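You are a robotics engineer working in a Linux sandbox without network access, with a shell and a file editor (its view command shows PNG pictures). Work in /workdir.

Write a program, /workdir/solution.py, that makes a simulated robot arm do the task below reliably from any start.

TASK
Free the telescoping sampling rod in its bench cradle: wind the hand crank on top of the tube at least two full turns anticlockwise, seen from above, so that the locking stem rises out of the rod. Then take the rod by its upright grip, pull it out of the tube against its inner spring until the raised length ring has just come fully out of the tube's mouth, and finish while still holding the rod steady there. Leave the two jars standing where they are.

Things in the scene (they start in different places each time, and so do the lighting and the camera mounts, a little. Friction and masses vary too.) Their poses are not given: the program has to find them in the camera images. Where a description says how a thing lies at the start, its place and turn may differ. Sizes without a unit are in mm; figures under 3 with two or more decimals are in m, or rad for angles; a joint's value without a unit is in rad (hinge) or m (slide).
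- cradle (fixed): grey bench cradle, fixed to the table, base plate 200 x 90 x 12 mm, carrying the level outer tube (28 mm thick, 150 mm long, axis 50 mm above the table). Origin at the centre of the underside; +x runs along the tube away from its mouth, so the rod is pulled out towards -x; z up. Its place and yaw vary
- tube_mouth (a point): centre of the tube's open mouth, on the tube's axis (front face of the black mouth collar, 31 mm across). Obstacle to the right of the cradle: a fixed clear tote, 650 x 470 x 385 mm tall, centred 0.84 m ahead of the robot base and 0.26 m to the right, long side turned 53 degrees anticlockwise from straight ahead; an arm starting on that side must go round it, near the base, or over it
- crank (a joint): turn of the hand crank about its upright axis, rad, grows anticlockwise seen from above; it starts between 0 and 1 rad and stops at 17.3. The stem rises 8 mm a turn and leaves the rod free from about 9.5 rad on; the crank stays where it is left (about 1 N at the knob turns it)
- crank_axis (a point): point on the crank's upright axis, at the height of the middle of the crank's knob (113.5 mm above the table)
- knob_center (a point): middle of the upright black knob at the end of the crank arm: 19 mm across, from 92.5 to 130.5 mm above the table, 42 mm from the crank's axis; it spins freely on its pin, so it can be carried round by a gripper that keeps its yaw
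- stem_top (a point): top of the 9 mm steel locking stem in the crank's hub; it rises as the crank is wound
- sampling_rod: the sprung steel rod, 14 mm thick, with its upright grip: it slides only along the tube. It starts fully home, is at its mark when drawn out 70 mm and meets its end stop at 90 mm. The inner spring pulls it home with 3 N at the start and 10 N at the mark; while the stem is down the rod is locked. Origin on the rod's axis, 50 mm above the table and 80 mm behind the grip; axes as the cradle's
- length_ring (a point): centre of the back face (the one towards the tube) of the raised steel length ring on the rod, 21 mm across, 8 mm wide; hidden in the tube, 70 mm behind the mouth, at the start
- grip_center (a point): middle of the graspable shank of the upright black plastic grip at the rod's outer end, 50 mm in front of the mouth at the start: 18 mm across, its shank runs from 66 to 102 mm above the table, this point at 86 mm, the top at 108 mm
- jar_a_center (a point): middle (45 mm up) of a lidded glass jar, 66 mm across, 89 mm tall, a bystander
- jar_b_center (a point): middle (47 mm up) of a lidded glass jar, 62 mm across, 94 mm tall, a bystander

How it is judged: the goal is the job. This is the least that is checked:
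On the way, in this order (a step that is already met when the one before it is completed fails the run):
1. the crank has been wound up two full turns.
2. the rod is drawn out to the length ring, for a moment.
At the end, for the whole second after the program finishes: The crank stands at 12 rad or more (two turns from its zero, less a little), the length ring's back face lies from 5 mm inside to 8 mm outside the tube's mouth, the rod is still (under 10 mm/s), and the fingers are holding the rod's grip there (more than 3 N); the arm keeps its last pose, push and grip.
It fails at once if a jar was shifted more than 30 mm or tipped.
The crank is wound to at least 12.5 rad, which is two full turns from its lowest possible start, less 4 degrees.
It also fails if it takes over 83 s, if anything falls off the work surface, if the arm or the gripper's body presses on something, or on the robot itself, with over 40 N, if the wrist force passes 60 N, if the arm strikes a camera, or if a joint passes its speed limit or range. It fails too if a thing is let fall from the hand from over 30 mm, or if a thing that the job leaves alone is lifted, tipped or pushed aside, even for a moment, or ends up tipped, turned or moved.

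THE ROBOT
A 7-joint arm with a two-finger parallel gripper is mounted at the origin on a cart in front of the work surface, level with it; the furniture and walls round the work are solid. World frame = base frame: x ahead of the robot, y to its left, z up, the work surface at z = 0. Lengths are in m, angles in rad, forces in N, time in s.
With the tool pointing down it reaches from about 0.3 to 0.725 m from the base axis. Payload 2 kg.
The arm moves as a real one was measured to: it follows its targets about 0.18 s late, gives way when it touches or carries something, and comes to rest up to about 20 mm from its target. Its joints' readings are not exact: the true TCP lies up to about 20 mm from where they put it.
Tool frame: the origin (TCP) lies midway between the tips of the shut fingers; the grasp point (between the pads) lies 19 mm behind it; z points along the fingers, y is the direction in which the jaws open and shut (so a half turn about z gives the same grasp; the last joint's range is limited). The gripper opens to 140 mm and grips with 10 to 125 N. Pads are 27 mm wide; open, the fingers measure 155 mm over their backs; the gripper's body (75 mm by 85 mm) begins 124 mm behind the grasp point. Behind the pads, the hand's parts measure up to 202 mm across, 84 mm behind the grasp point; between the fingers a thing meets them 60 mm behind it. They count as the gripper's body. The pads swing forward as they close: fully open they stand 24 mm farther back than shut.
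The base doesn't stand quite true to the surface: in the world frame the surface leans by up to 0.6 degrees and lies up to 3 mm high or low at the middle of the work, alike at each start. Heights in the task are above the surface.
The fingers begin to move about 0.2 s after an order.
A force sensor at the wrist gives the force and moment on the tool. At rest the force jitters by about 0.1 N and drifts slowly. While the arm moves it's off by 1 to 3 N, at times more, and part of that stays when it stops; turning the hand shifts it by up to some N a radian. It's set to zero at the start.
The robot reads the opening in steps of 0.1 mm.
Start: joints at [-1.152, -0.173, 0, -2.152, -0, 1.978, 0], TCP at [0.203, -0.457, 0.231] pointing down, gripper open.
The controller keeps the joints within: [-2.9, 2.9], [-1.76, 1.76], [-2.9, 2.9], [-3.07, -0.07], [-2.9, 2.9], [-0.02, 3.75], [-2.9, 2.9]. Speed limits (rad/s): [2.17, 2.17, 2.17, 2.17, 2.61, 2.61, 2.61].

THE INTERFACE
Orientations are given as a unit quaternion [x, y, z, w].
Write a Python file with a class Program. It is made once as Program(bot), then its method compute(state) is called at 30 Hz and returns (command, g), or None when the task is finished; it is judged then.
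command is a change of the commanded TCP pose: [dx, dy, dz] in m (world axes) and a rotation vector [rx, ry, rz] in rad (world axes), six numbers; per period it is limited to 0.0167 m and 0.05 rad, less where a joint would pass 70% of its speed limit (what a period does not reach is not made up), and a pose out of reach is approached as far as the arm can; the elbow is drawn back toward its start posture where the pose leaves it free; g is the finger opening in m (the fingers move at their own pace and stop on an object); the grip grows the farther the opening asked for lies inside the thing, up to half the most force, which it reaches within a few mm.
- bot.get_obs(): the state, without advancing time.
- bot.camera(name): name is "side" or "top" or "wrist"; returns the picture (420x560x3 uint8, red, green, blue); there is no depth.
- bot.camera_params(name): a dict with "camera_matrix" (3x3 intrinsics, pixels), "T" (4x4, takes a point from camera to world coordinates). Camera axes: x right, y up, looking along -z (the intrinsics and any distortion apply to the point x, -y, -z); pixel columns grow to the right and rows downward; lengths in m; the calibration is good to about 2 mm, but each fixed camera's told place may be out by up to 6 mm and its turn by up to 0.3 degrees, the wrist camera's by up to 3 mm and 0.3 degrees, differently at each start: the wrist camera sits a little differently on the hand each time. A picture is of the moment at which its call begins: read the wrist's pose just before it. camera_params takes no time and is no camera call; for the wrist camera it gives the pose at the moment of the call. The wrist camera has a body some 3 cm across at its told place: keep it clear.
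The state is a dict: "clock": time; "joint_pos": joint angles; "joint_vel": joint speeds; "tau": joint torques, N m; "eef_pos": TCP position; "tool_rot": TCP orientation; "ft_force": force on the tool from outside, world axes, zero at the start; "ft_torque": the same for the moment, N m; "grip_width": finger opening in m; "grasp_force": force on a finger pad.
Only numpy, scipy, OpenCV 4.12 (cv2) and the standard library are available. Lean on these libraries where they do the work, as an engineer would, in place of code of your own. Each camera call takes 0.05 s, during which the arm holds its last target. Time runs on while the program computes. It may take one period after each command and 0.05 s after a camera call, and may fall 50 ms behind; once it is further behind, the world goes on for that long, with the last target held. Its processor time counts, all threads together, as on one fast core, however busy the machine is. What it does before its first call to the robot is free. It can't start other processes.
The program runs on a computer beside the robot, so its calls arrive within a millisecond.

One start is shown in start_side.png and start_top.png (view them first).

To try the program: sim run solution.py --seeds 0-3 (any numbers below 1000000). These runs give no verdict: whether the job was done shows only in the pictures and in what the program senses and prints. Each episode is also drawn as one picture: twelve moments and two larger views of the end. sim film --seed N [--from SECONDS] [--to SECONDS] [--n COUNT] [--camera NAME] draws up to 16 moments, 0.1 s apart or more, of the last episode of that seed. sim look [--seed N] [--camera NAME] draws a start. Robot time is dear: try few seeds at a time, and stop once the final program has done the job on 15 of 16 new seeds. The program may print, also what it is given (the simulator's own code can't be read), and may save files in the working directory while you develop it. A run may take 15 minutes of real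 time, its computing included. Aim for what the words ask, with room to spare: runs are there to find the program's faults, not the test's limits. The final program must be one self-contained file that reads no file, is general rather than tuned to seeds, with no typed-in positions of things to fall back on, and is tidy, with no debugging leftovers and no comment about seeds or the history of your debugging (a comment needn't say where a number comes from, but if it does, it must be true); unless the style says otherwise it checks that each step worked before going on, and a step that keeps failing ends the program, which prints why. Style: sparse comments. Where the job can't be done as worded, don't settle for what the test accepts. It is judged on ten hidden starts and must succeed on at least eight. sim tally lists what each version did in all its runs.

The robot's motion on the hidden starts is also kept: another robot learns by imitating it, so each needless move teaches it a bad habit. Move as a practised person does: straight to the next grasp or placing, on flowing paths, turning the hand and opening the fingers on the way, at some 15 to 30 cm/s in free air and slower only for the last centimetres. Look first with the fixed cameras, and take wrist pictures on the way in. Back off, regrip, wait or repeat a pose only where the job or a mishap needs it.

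View /workdir/start_side.png

View /workdir/start_top.png

```bash
cd /workdir; ls -la; sim --help; sim run --help; sim look --help; sim film --help; nproc; python3 -V
```

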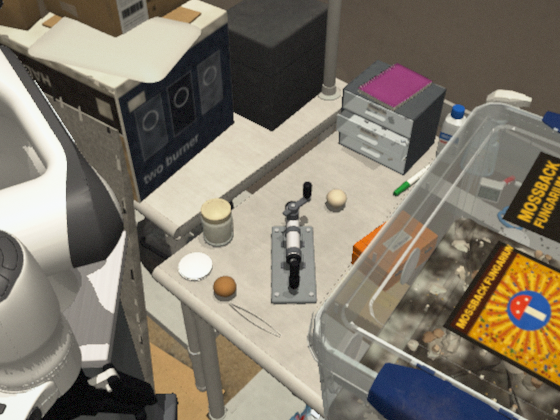

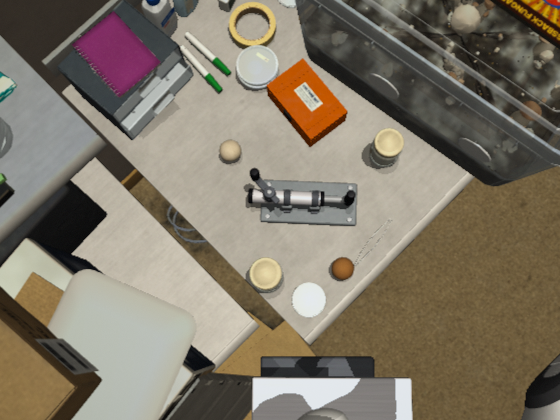

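```text
total 752
drwxr-xr-x  3 agent agent   4096 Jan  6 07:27 .
drwxr-xr-x 23 root  root    4096 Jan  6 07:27 ..
drwxr-xr-x  2 agent agent   4096 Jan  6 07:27 pics
-rw-r--r--  1 agent agent 409501 Jan  1  1970 start_side.png
-rw-r--r--  1 agent agent 345120 Jan  1  1970 start_top.png
usage: sim [-h] {run,look,film,tally} ...

positional arguments:
  {run,look,film,tally}

options:
  -h, --help            show this help message and exit
usage: sim run [-h] [--seeds SEEDS] [--film] program

positional arguments:
  program

options:
  -h, --help     show this help message and exit
  --seeds SEEDS
  --film
usage: sim look [-h] [--seed SEED] [--camera CAMERA]

options:
  -h, --help       show this help message and exit
  --seed SEED
  --camera CAMERA
usage: sim film [-h] [--seed SEED] [--from START] [--to STOP] [--n N]
                [--camera CAMERA]

options:
  -h, --help       show this help message and exit
  --seed SEED
  --from START
  --to STOP
  --n N
  --camera CAMERA
4
Python 3.13.15
```

```bash
cd /workdir; mkdir -p d; cat > probe.py <<'E'
import numpy as np, cv2, pickle, time, os
class Program:
    def __init__(s,bot):
        s.bot=bot
        o=bot.get_obs(); d={'obs':o}
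        for c in('side','top','wrist'):
            d[c]=(bot.camera(c),bot.camera_params(c))
        n=len([f for f in os.listdir('/workdir/d') if f.startswith('s')])
        pickle.dump(d,open('/workdir/d/s%d_%d.pkl'%(n,time.time()*1000%1e6),'wb'))
        np.set_printoptions(precision=4,suppress=True)
        print(n,o)
        for c in('side','top','wrist'): print(c,d[c][1])
    def compute(s,st): return None
E
sim run probe.py --seeds 0-1; ls d pics; sim look --seed 2 --camera top; sim tally
```

```text
seed 0: ran (1.45 s)
  peaks (forces smoothed over 0.04 s; joint_speed as a share of its limit): {'wrist_N': 0.06, 'joint_speed': 0.0}
  printed:
    0 {'clock': 0.0, 'joint_pos': array([-1.152 , -0.1679,  0.    , -2.1511, -0.    ,  1.9785,  0.    ]), 'joint_vel': array([-0.0035, -0.0011, -0.0029, -0.0001,  0.0015,  0.0047,  0.0005]), 'tau': array([ -0.163 , -26.6283,  -0.3901,  24.2109,   0.6447,   2.6155,
            -0.0272]), 'eef_pos': array([ 0.2032, -0.4566,  0.2287]), 'tool_rot': array([ 0.8386, -0.5447, -0.002 , -0.0013]), 'ft_force': array([0., 0., 0.]), 'ft_torque': array([-0.0014, -0.0009, -0.0021]), 'grasp_force': 0.0, 'grip_width': 0.139932}
    side {'camera_matrix': array([[649.3162,   0.    , 289.1446],
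           [  0.    , 649.3162, 210.01  ],
           [  0.    ,   0.    ,   1.    ]]), 'T': array([[ 0.9948,  0.0795, -0.0631,  0.3919],
           [-0.1011,  0.725 , -0.6812, -0.8026],
           [-0.0084,  0.6841,  0.7293,  1.048 ],
           [ 0.    ,  0.    ,  0.    ,  1.    ]])}
    top {'camera_matrix': array([[665.2695,   0.    , 280.0483],
           [  0.    , 665.2695, 211.7798],
           [  0.    ,   0.    ,   1.    ]]), 'T': array([[-0.0047,  0.9784, -0.2064,  0.2236],
           [-1.    , -0.0039,  0.0046,  0.1194],
           [ 0.0037,  0.2065,  0.9784,  1.3805],
           [ 0.    ,  0.    ,  0.    ,  1.    ]])}
    wrist {'camera_matrix': array([[355.8736,   0.    , 279.7117],
           [  0.    , 355.8736, 206.5811],
           [  0.    ,   0.    ,   1.    ]]), 'T': array([[ 0.9141, -0.3954, -0.0899,  0.1657],
           [ 0.4055,  0.891 ,  0.2042, -0.3922],
           [-0.0007, -0.2231,  0.9748,  0.4517],
           [ 0.    ,  0.    ,  0.    ,  1.    ]])}
seed 1: ran (1.45 s)
  peaks (forces smoothed over 0.04 s; joint_speed as a share of its limit): {'wrist_N': 0.06, 'joint_speed': 0.0}
  printed:
    1 {'clock': 0.0, 'joint_pos': array([-1.152 , -0.1679,  0.    , -2.1511,  0.    ,  1.9785, -0.    ]), 'joint_vel': array([-0.003 ,  0.0001,  0.0037,  0.0029,  0.002 ,  0.002 ,  0.0015]), 'tau': array([ -0.1623, -26.6231,  -0.3876,  24.2171,   0.6493,   2.6175,
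            -0.0273]), 'eef_pos': array([ 0.2032, -0.4566,  0.2287]), 'tool_rot': array([ 0.8386, -0.5447, -0.002 , -0.0013]), 'ft_force': array([0., 0., 0.]), 'ft_torque': array([ 0.0021, -0.0047,  0.0014]), 'grasp_force': 0.0, 'grip_width': 0.139932}
    side {'camera_matrix': array([[649.3162,   0.    , 289.1446],
           [  0.    , 649.3162, 210.01  ],
           [  0.    ,   0.    ,   1.    ]]), 'T': array([[ 0.9971,  0.0564, -0.0508,  0.4093],
           [-0.0759,  0.7471, -0.6604, -0.7975],
           [ 0.0006,  0.6623,  0.7492,  1.0713],
           [ 0.    ,  0.    ,  0.    ,  1.    ]])}
    top {'camera_matrix': array([[665.2695,   0.    , 280.0483],
           [  0.    , 665.2695, 211.7798],
           [  0.    ,   0.    ,   1.    ]]), 'T': array([[-0.0191,  0.983 , -0.1824,  0.2234],
           [-0.9998, -0.0176,  0.0094,  0.1087],
           [ 0.0061,  0.1825,  0.9832,  1.3761],
           [ 0.    ,  0.    ,  0.    ,  1.    ]])}
    wrist {'camera_matrix': array([[355.8736,   0.    , 279.7117],
           [  0.    , 355.8736, 206.5811],
           [  0.    ,   0.    ,   1.    ]]), 'T': array([[ 0.9141, -0.3954, -0.0899,  0.1656],
           [ 0.4055,  0.891 ,  0.2042, -0.3922],
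           [-0.0007, -0.2231,  0.9748,  0.4517],
           [ 0.    ,  0.    ,  0.    ,  1.    ]])}
2 run
d:
s0_744280.pkl
s1_744387.pkl

pics:
picture: /workdir/pics/look_1.png
version 1, probe.py: 2 runs, on seeds 0-1; peak wrist force 0 N, highest fall 0 mm, largest shift of a thing to be left alone 0 mm
The program as it stands hasn't run.
```

```bash
cd /workdir; sed -i '/print/d' probe.py; sim run probe.py --seeds 2-11 | grep -c ran; ls d pics; cat > mont.py <<'E'
import pickle,glob,cv2,numpy as np,re
fs=sorted(glob.glob('d/s*.pkl'),key=lambda f:int(re.findall(r's(\d+)_',f)[0]))
D=[pickle.load(open(f,'rb')) for f in fs]
for c in('top','side'):
    ims=[d[c][0][...,::-1] for d in D][:12]
    cv2.imwrite(f'm_{c}.png',np.vstack([np.hstack(ims[i:i+3]) for i in range(0,12,3)]))
cv2.imwrite('m_w.png',D[0]['wrist'][0][...,::-1])
E
python3 mont.py
```

View /workdir/m_top.png

View /workdir/m_side.png

View /workdir/m_w.png

```text
10
d:
s0_744280.pkl
s10_850719.pkl
s11_855100.pkl
s1_744387.pkl
s2_788750.pkl
s3_795198.pkl
s4_796228.pkl
s5_799037.pkl
s6_824262.pkl
s7_829199.pkl
s8_829232.pkl
s9_838068.pkl

pics:
look_1.png
```

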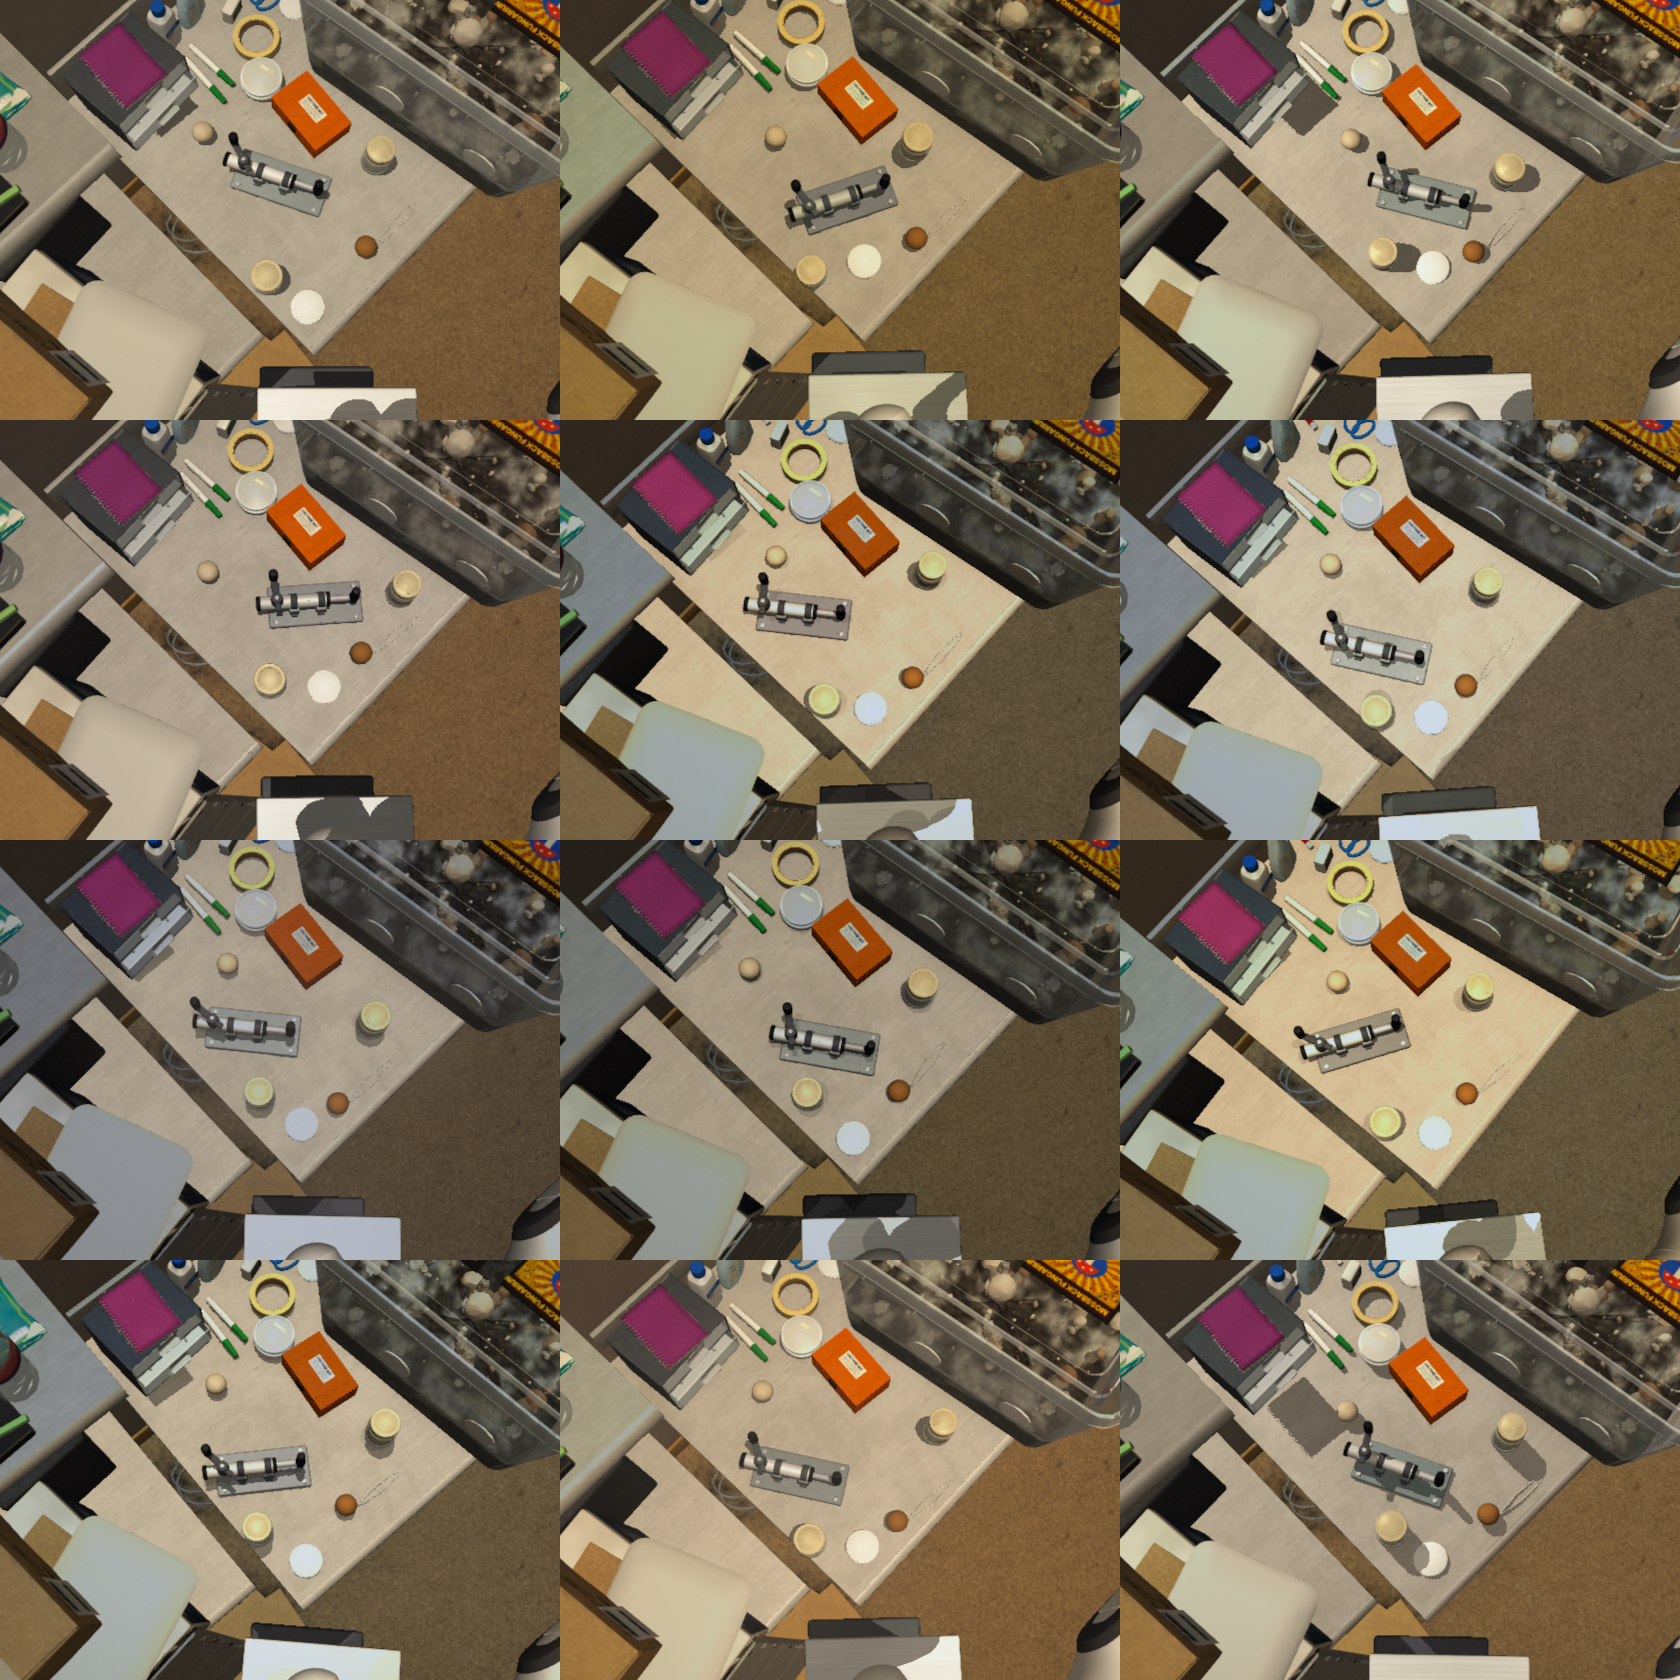

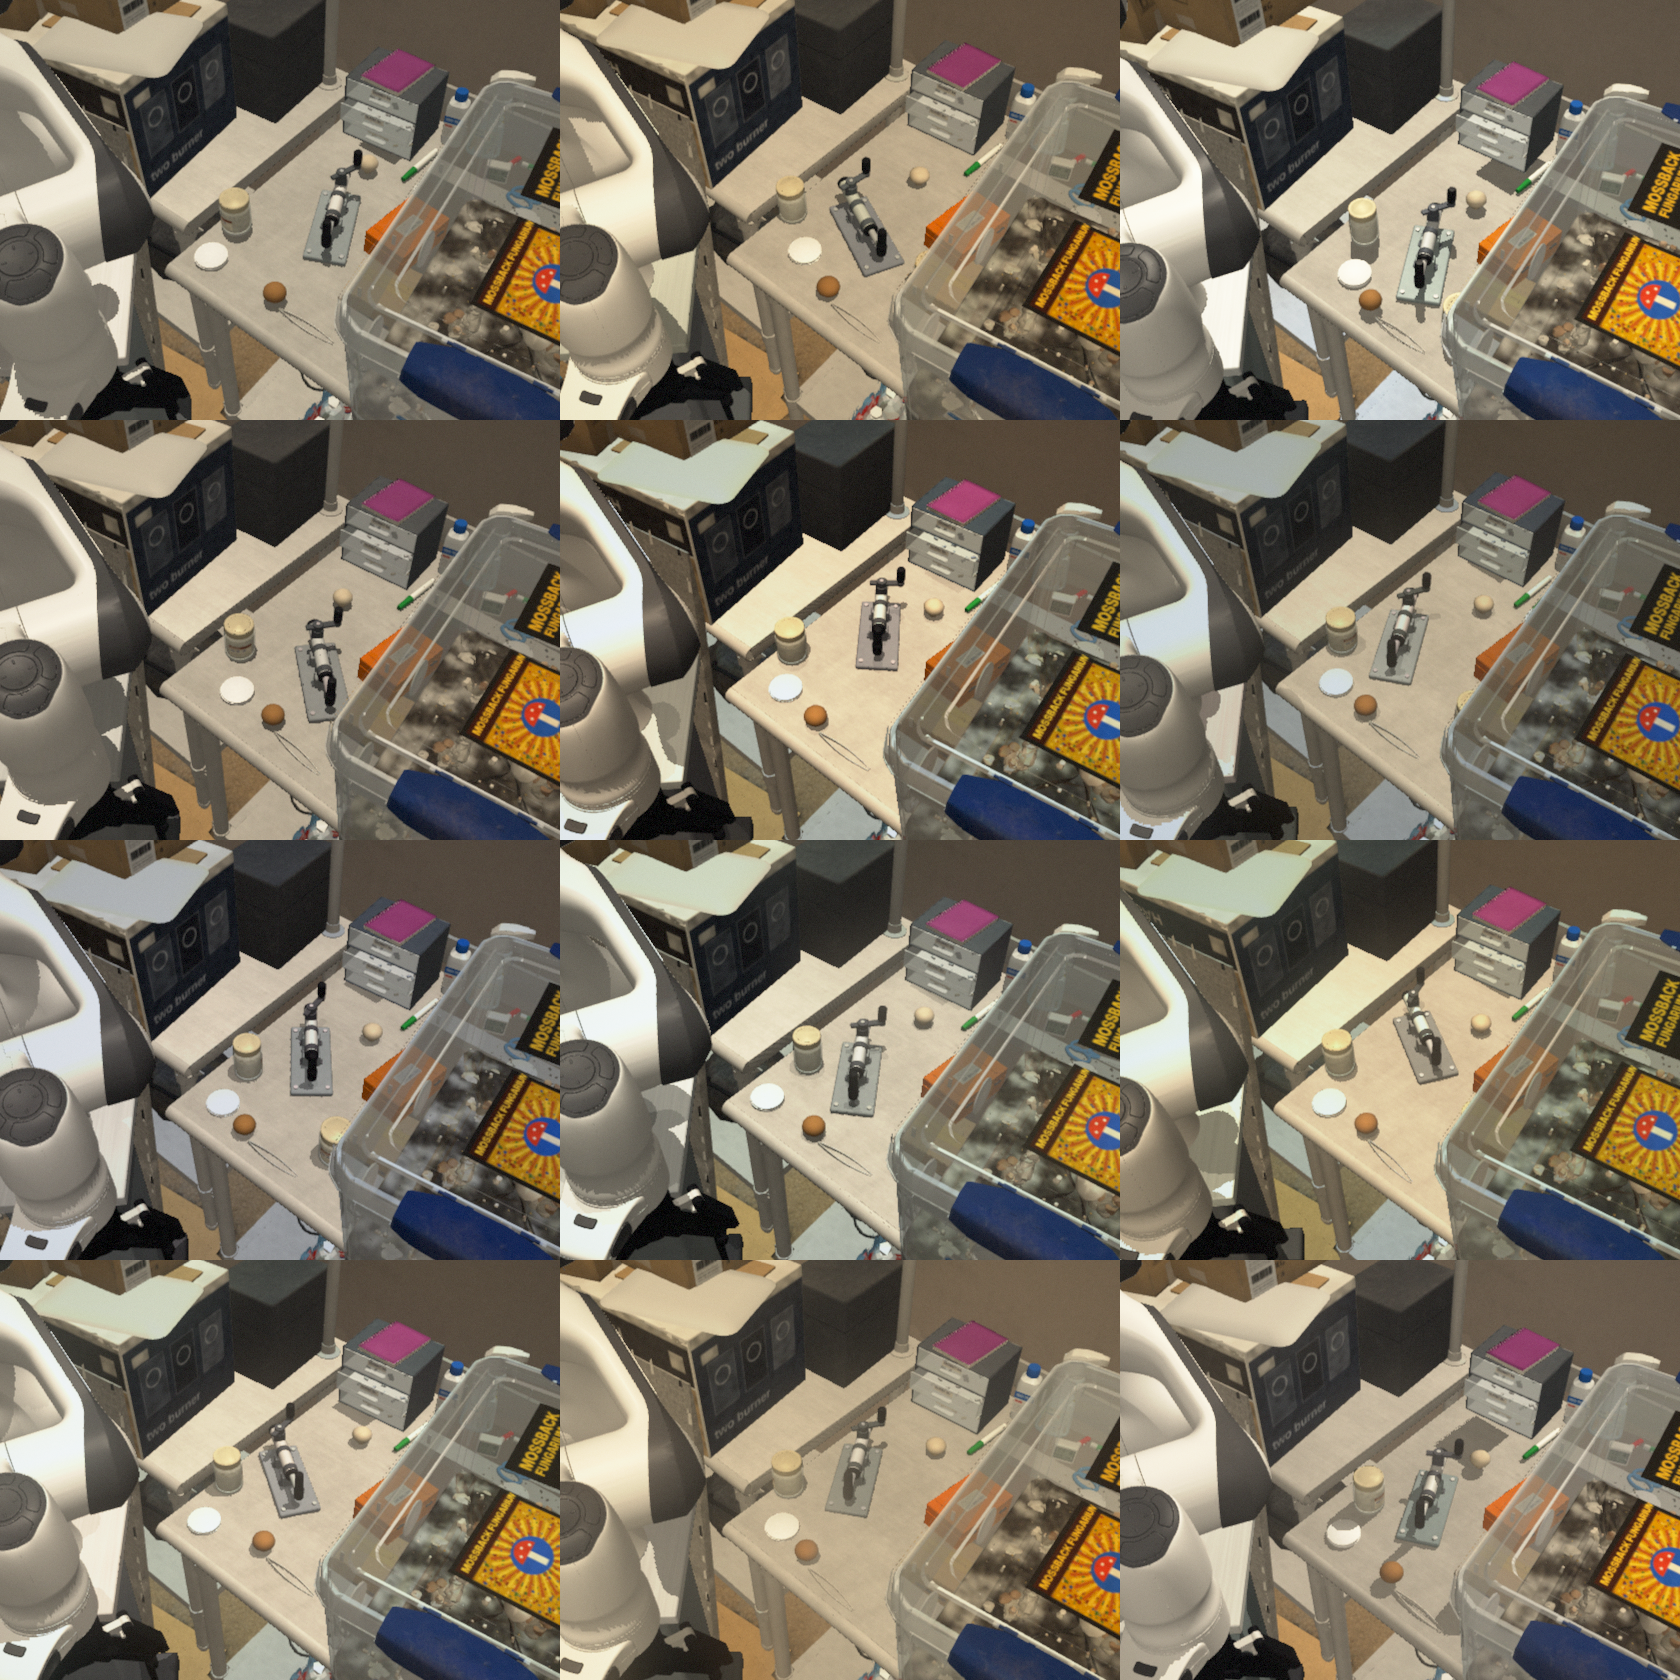

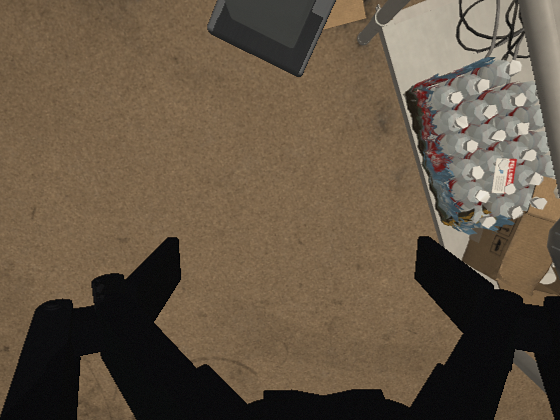

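```bash
cd /workdir; cat > common.py <<'E'
import pickle,glob,cv2,numpy as np,re
np.set_printoptions(precision=4,suppress=True,linewidth=160)
fs=sorted(glob.glob('d/s*.pkl'),key=lambda f:int(re.findall(r's(\d+)_',f)[0]))
D=[pickle.load(open(f,'rb')) for f in fs]
def proj(P,cp):
    T=cp['T'];K=cp['camera_matrix'];q=(np.asarray(P)-T[:3,3])@T[:3,:3]*[1,-1,-1]
    return q[...,:2]/q[...,2:]*[K[0,0],K[1,1]]+K[:2,2]
def back(uv,z,cp):
    T=cp['T'];K=cp['camera_matrix'];d=T[:3,:3]@np.array([(uv[0]-K[0,2])/K[0,0],-(uv[1]-K[1,2])/K[1,1],-1]);return T[:3,3]+d*(z-T[2,3])/d[2]
E
cat > z.py <<'E'
from common import *
from scipy.spatial.transform import Rotation as R
o=[]
for i,c,(u,v) in[(3,'top',(310,182)),(4,'top',(238,188)),(3,'side',(320,245)),(4,'side',(320,200))]:
    o.append(cv2.resize(D[i][c][0][v-60:v+60,u-70:u+70,::-1],None,fx=6,fy=6,interpolation=cv2.INTER_CUBIC))
cv2.imwrite('z.png',np.vstack([np.hstack(o[:2]),np.hstack(o[2:])]))
cp=D[3]['top'][1]
print(back((273,156),.13,cp),back((355,174),.108,cp),back((310,185),.012,cp),back((407,163),.09,cp),back((270,258),.09,cp),back((490,183),.385,cp),back((305,35),.385,cp))
o=D[0]['obs'];Rt=R.from_quat(o['tool_rot']).as_matrix();T=D[0]['wrist'][1]['T']
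print(Rt,Rt.T@(T[:3,3]-o['eef_pos']),Rt.T@T[:3,:3])
a=np.radians(53);u=np.array([np.cos(a),np.sin(a)]);v=np.array([-u[1],u[0]])
for s in(1,-1):
  for t in(1,-1):print(np.array([.84,-.26])+s*.325*u+t*.235*v)
E
python3 z.py
```

View /workdir/z.png

```text
[0.582  0.1134 0.13  ] [ 0.5488 -0.05    0.108 ] [0.5499 0.036  0.012 ] [ 0.575  -0.1585  0.09  ] [0.3844 0.1218 0.09  ] [ 0.4621 -0.2284  0.385 ] [0.7146 0.0563 0.385 ]
[[ 0.4067 -0.9136 -0.0019]
 [-0.9136 -0.4067  0.0043]
 [-0.0047  0.     -1.    ]] [-0.0751  0.0082 -0.2226] [[ 0.0013 -0.9737 -0.2277]
 [-1.     -0.0011 -0.0009]
 [ 0.0007  0.2277 -0.9737]]
[0.8479 0.141 ]
[ 1.2233 -0.1419]
[ 0.4567 -0.3781]
[ 0.8321 -0.661 ]
```

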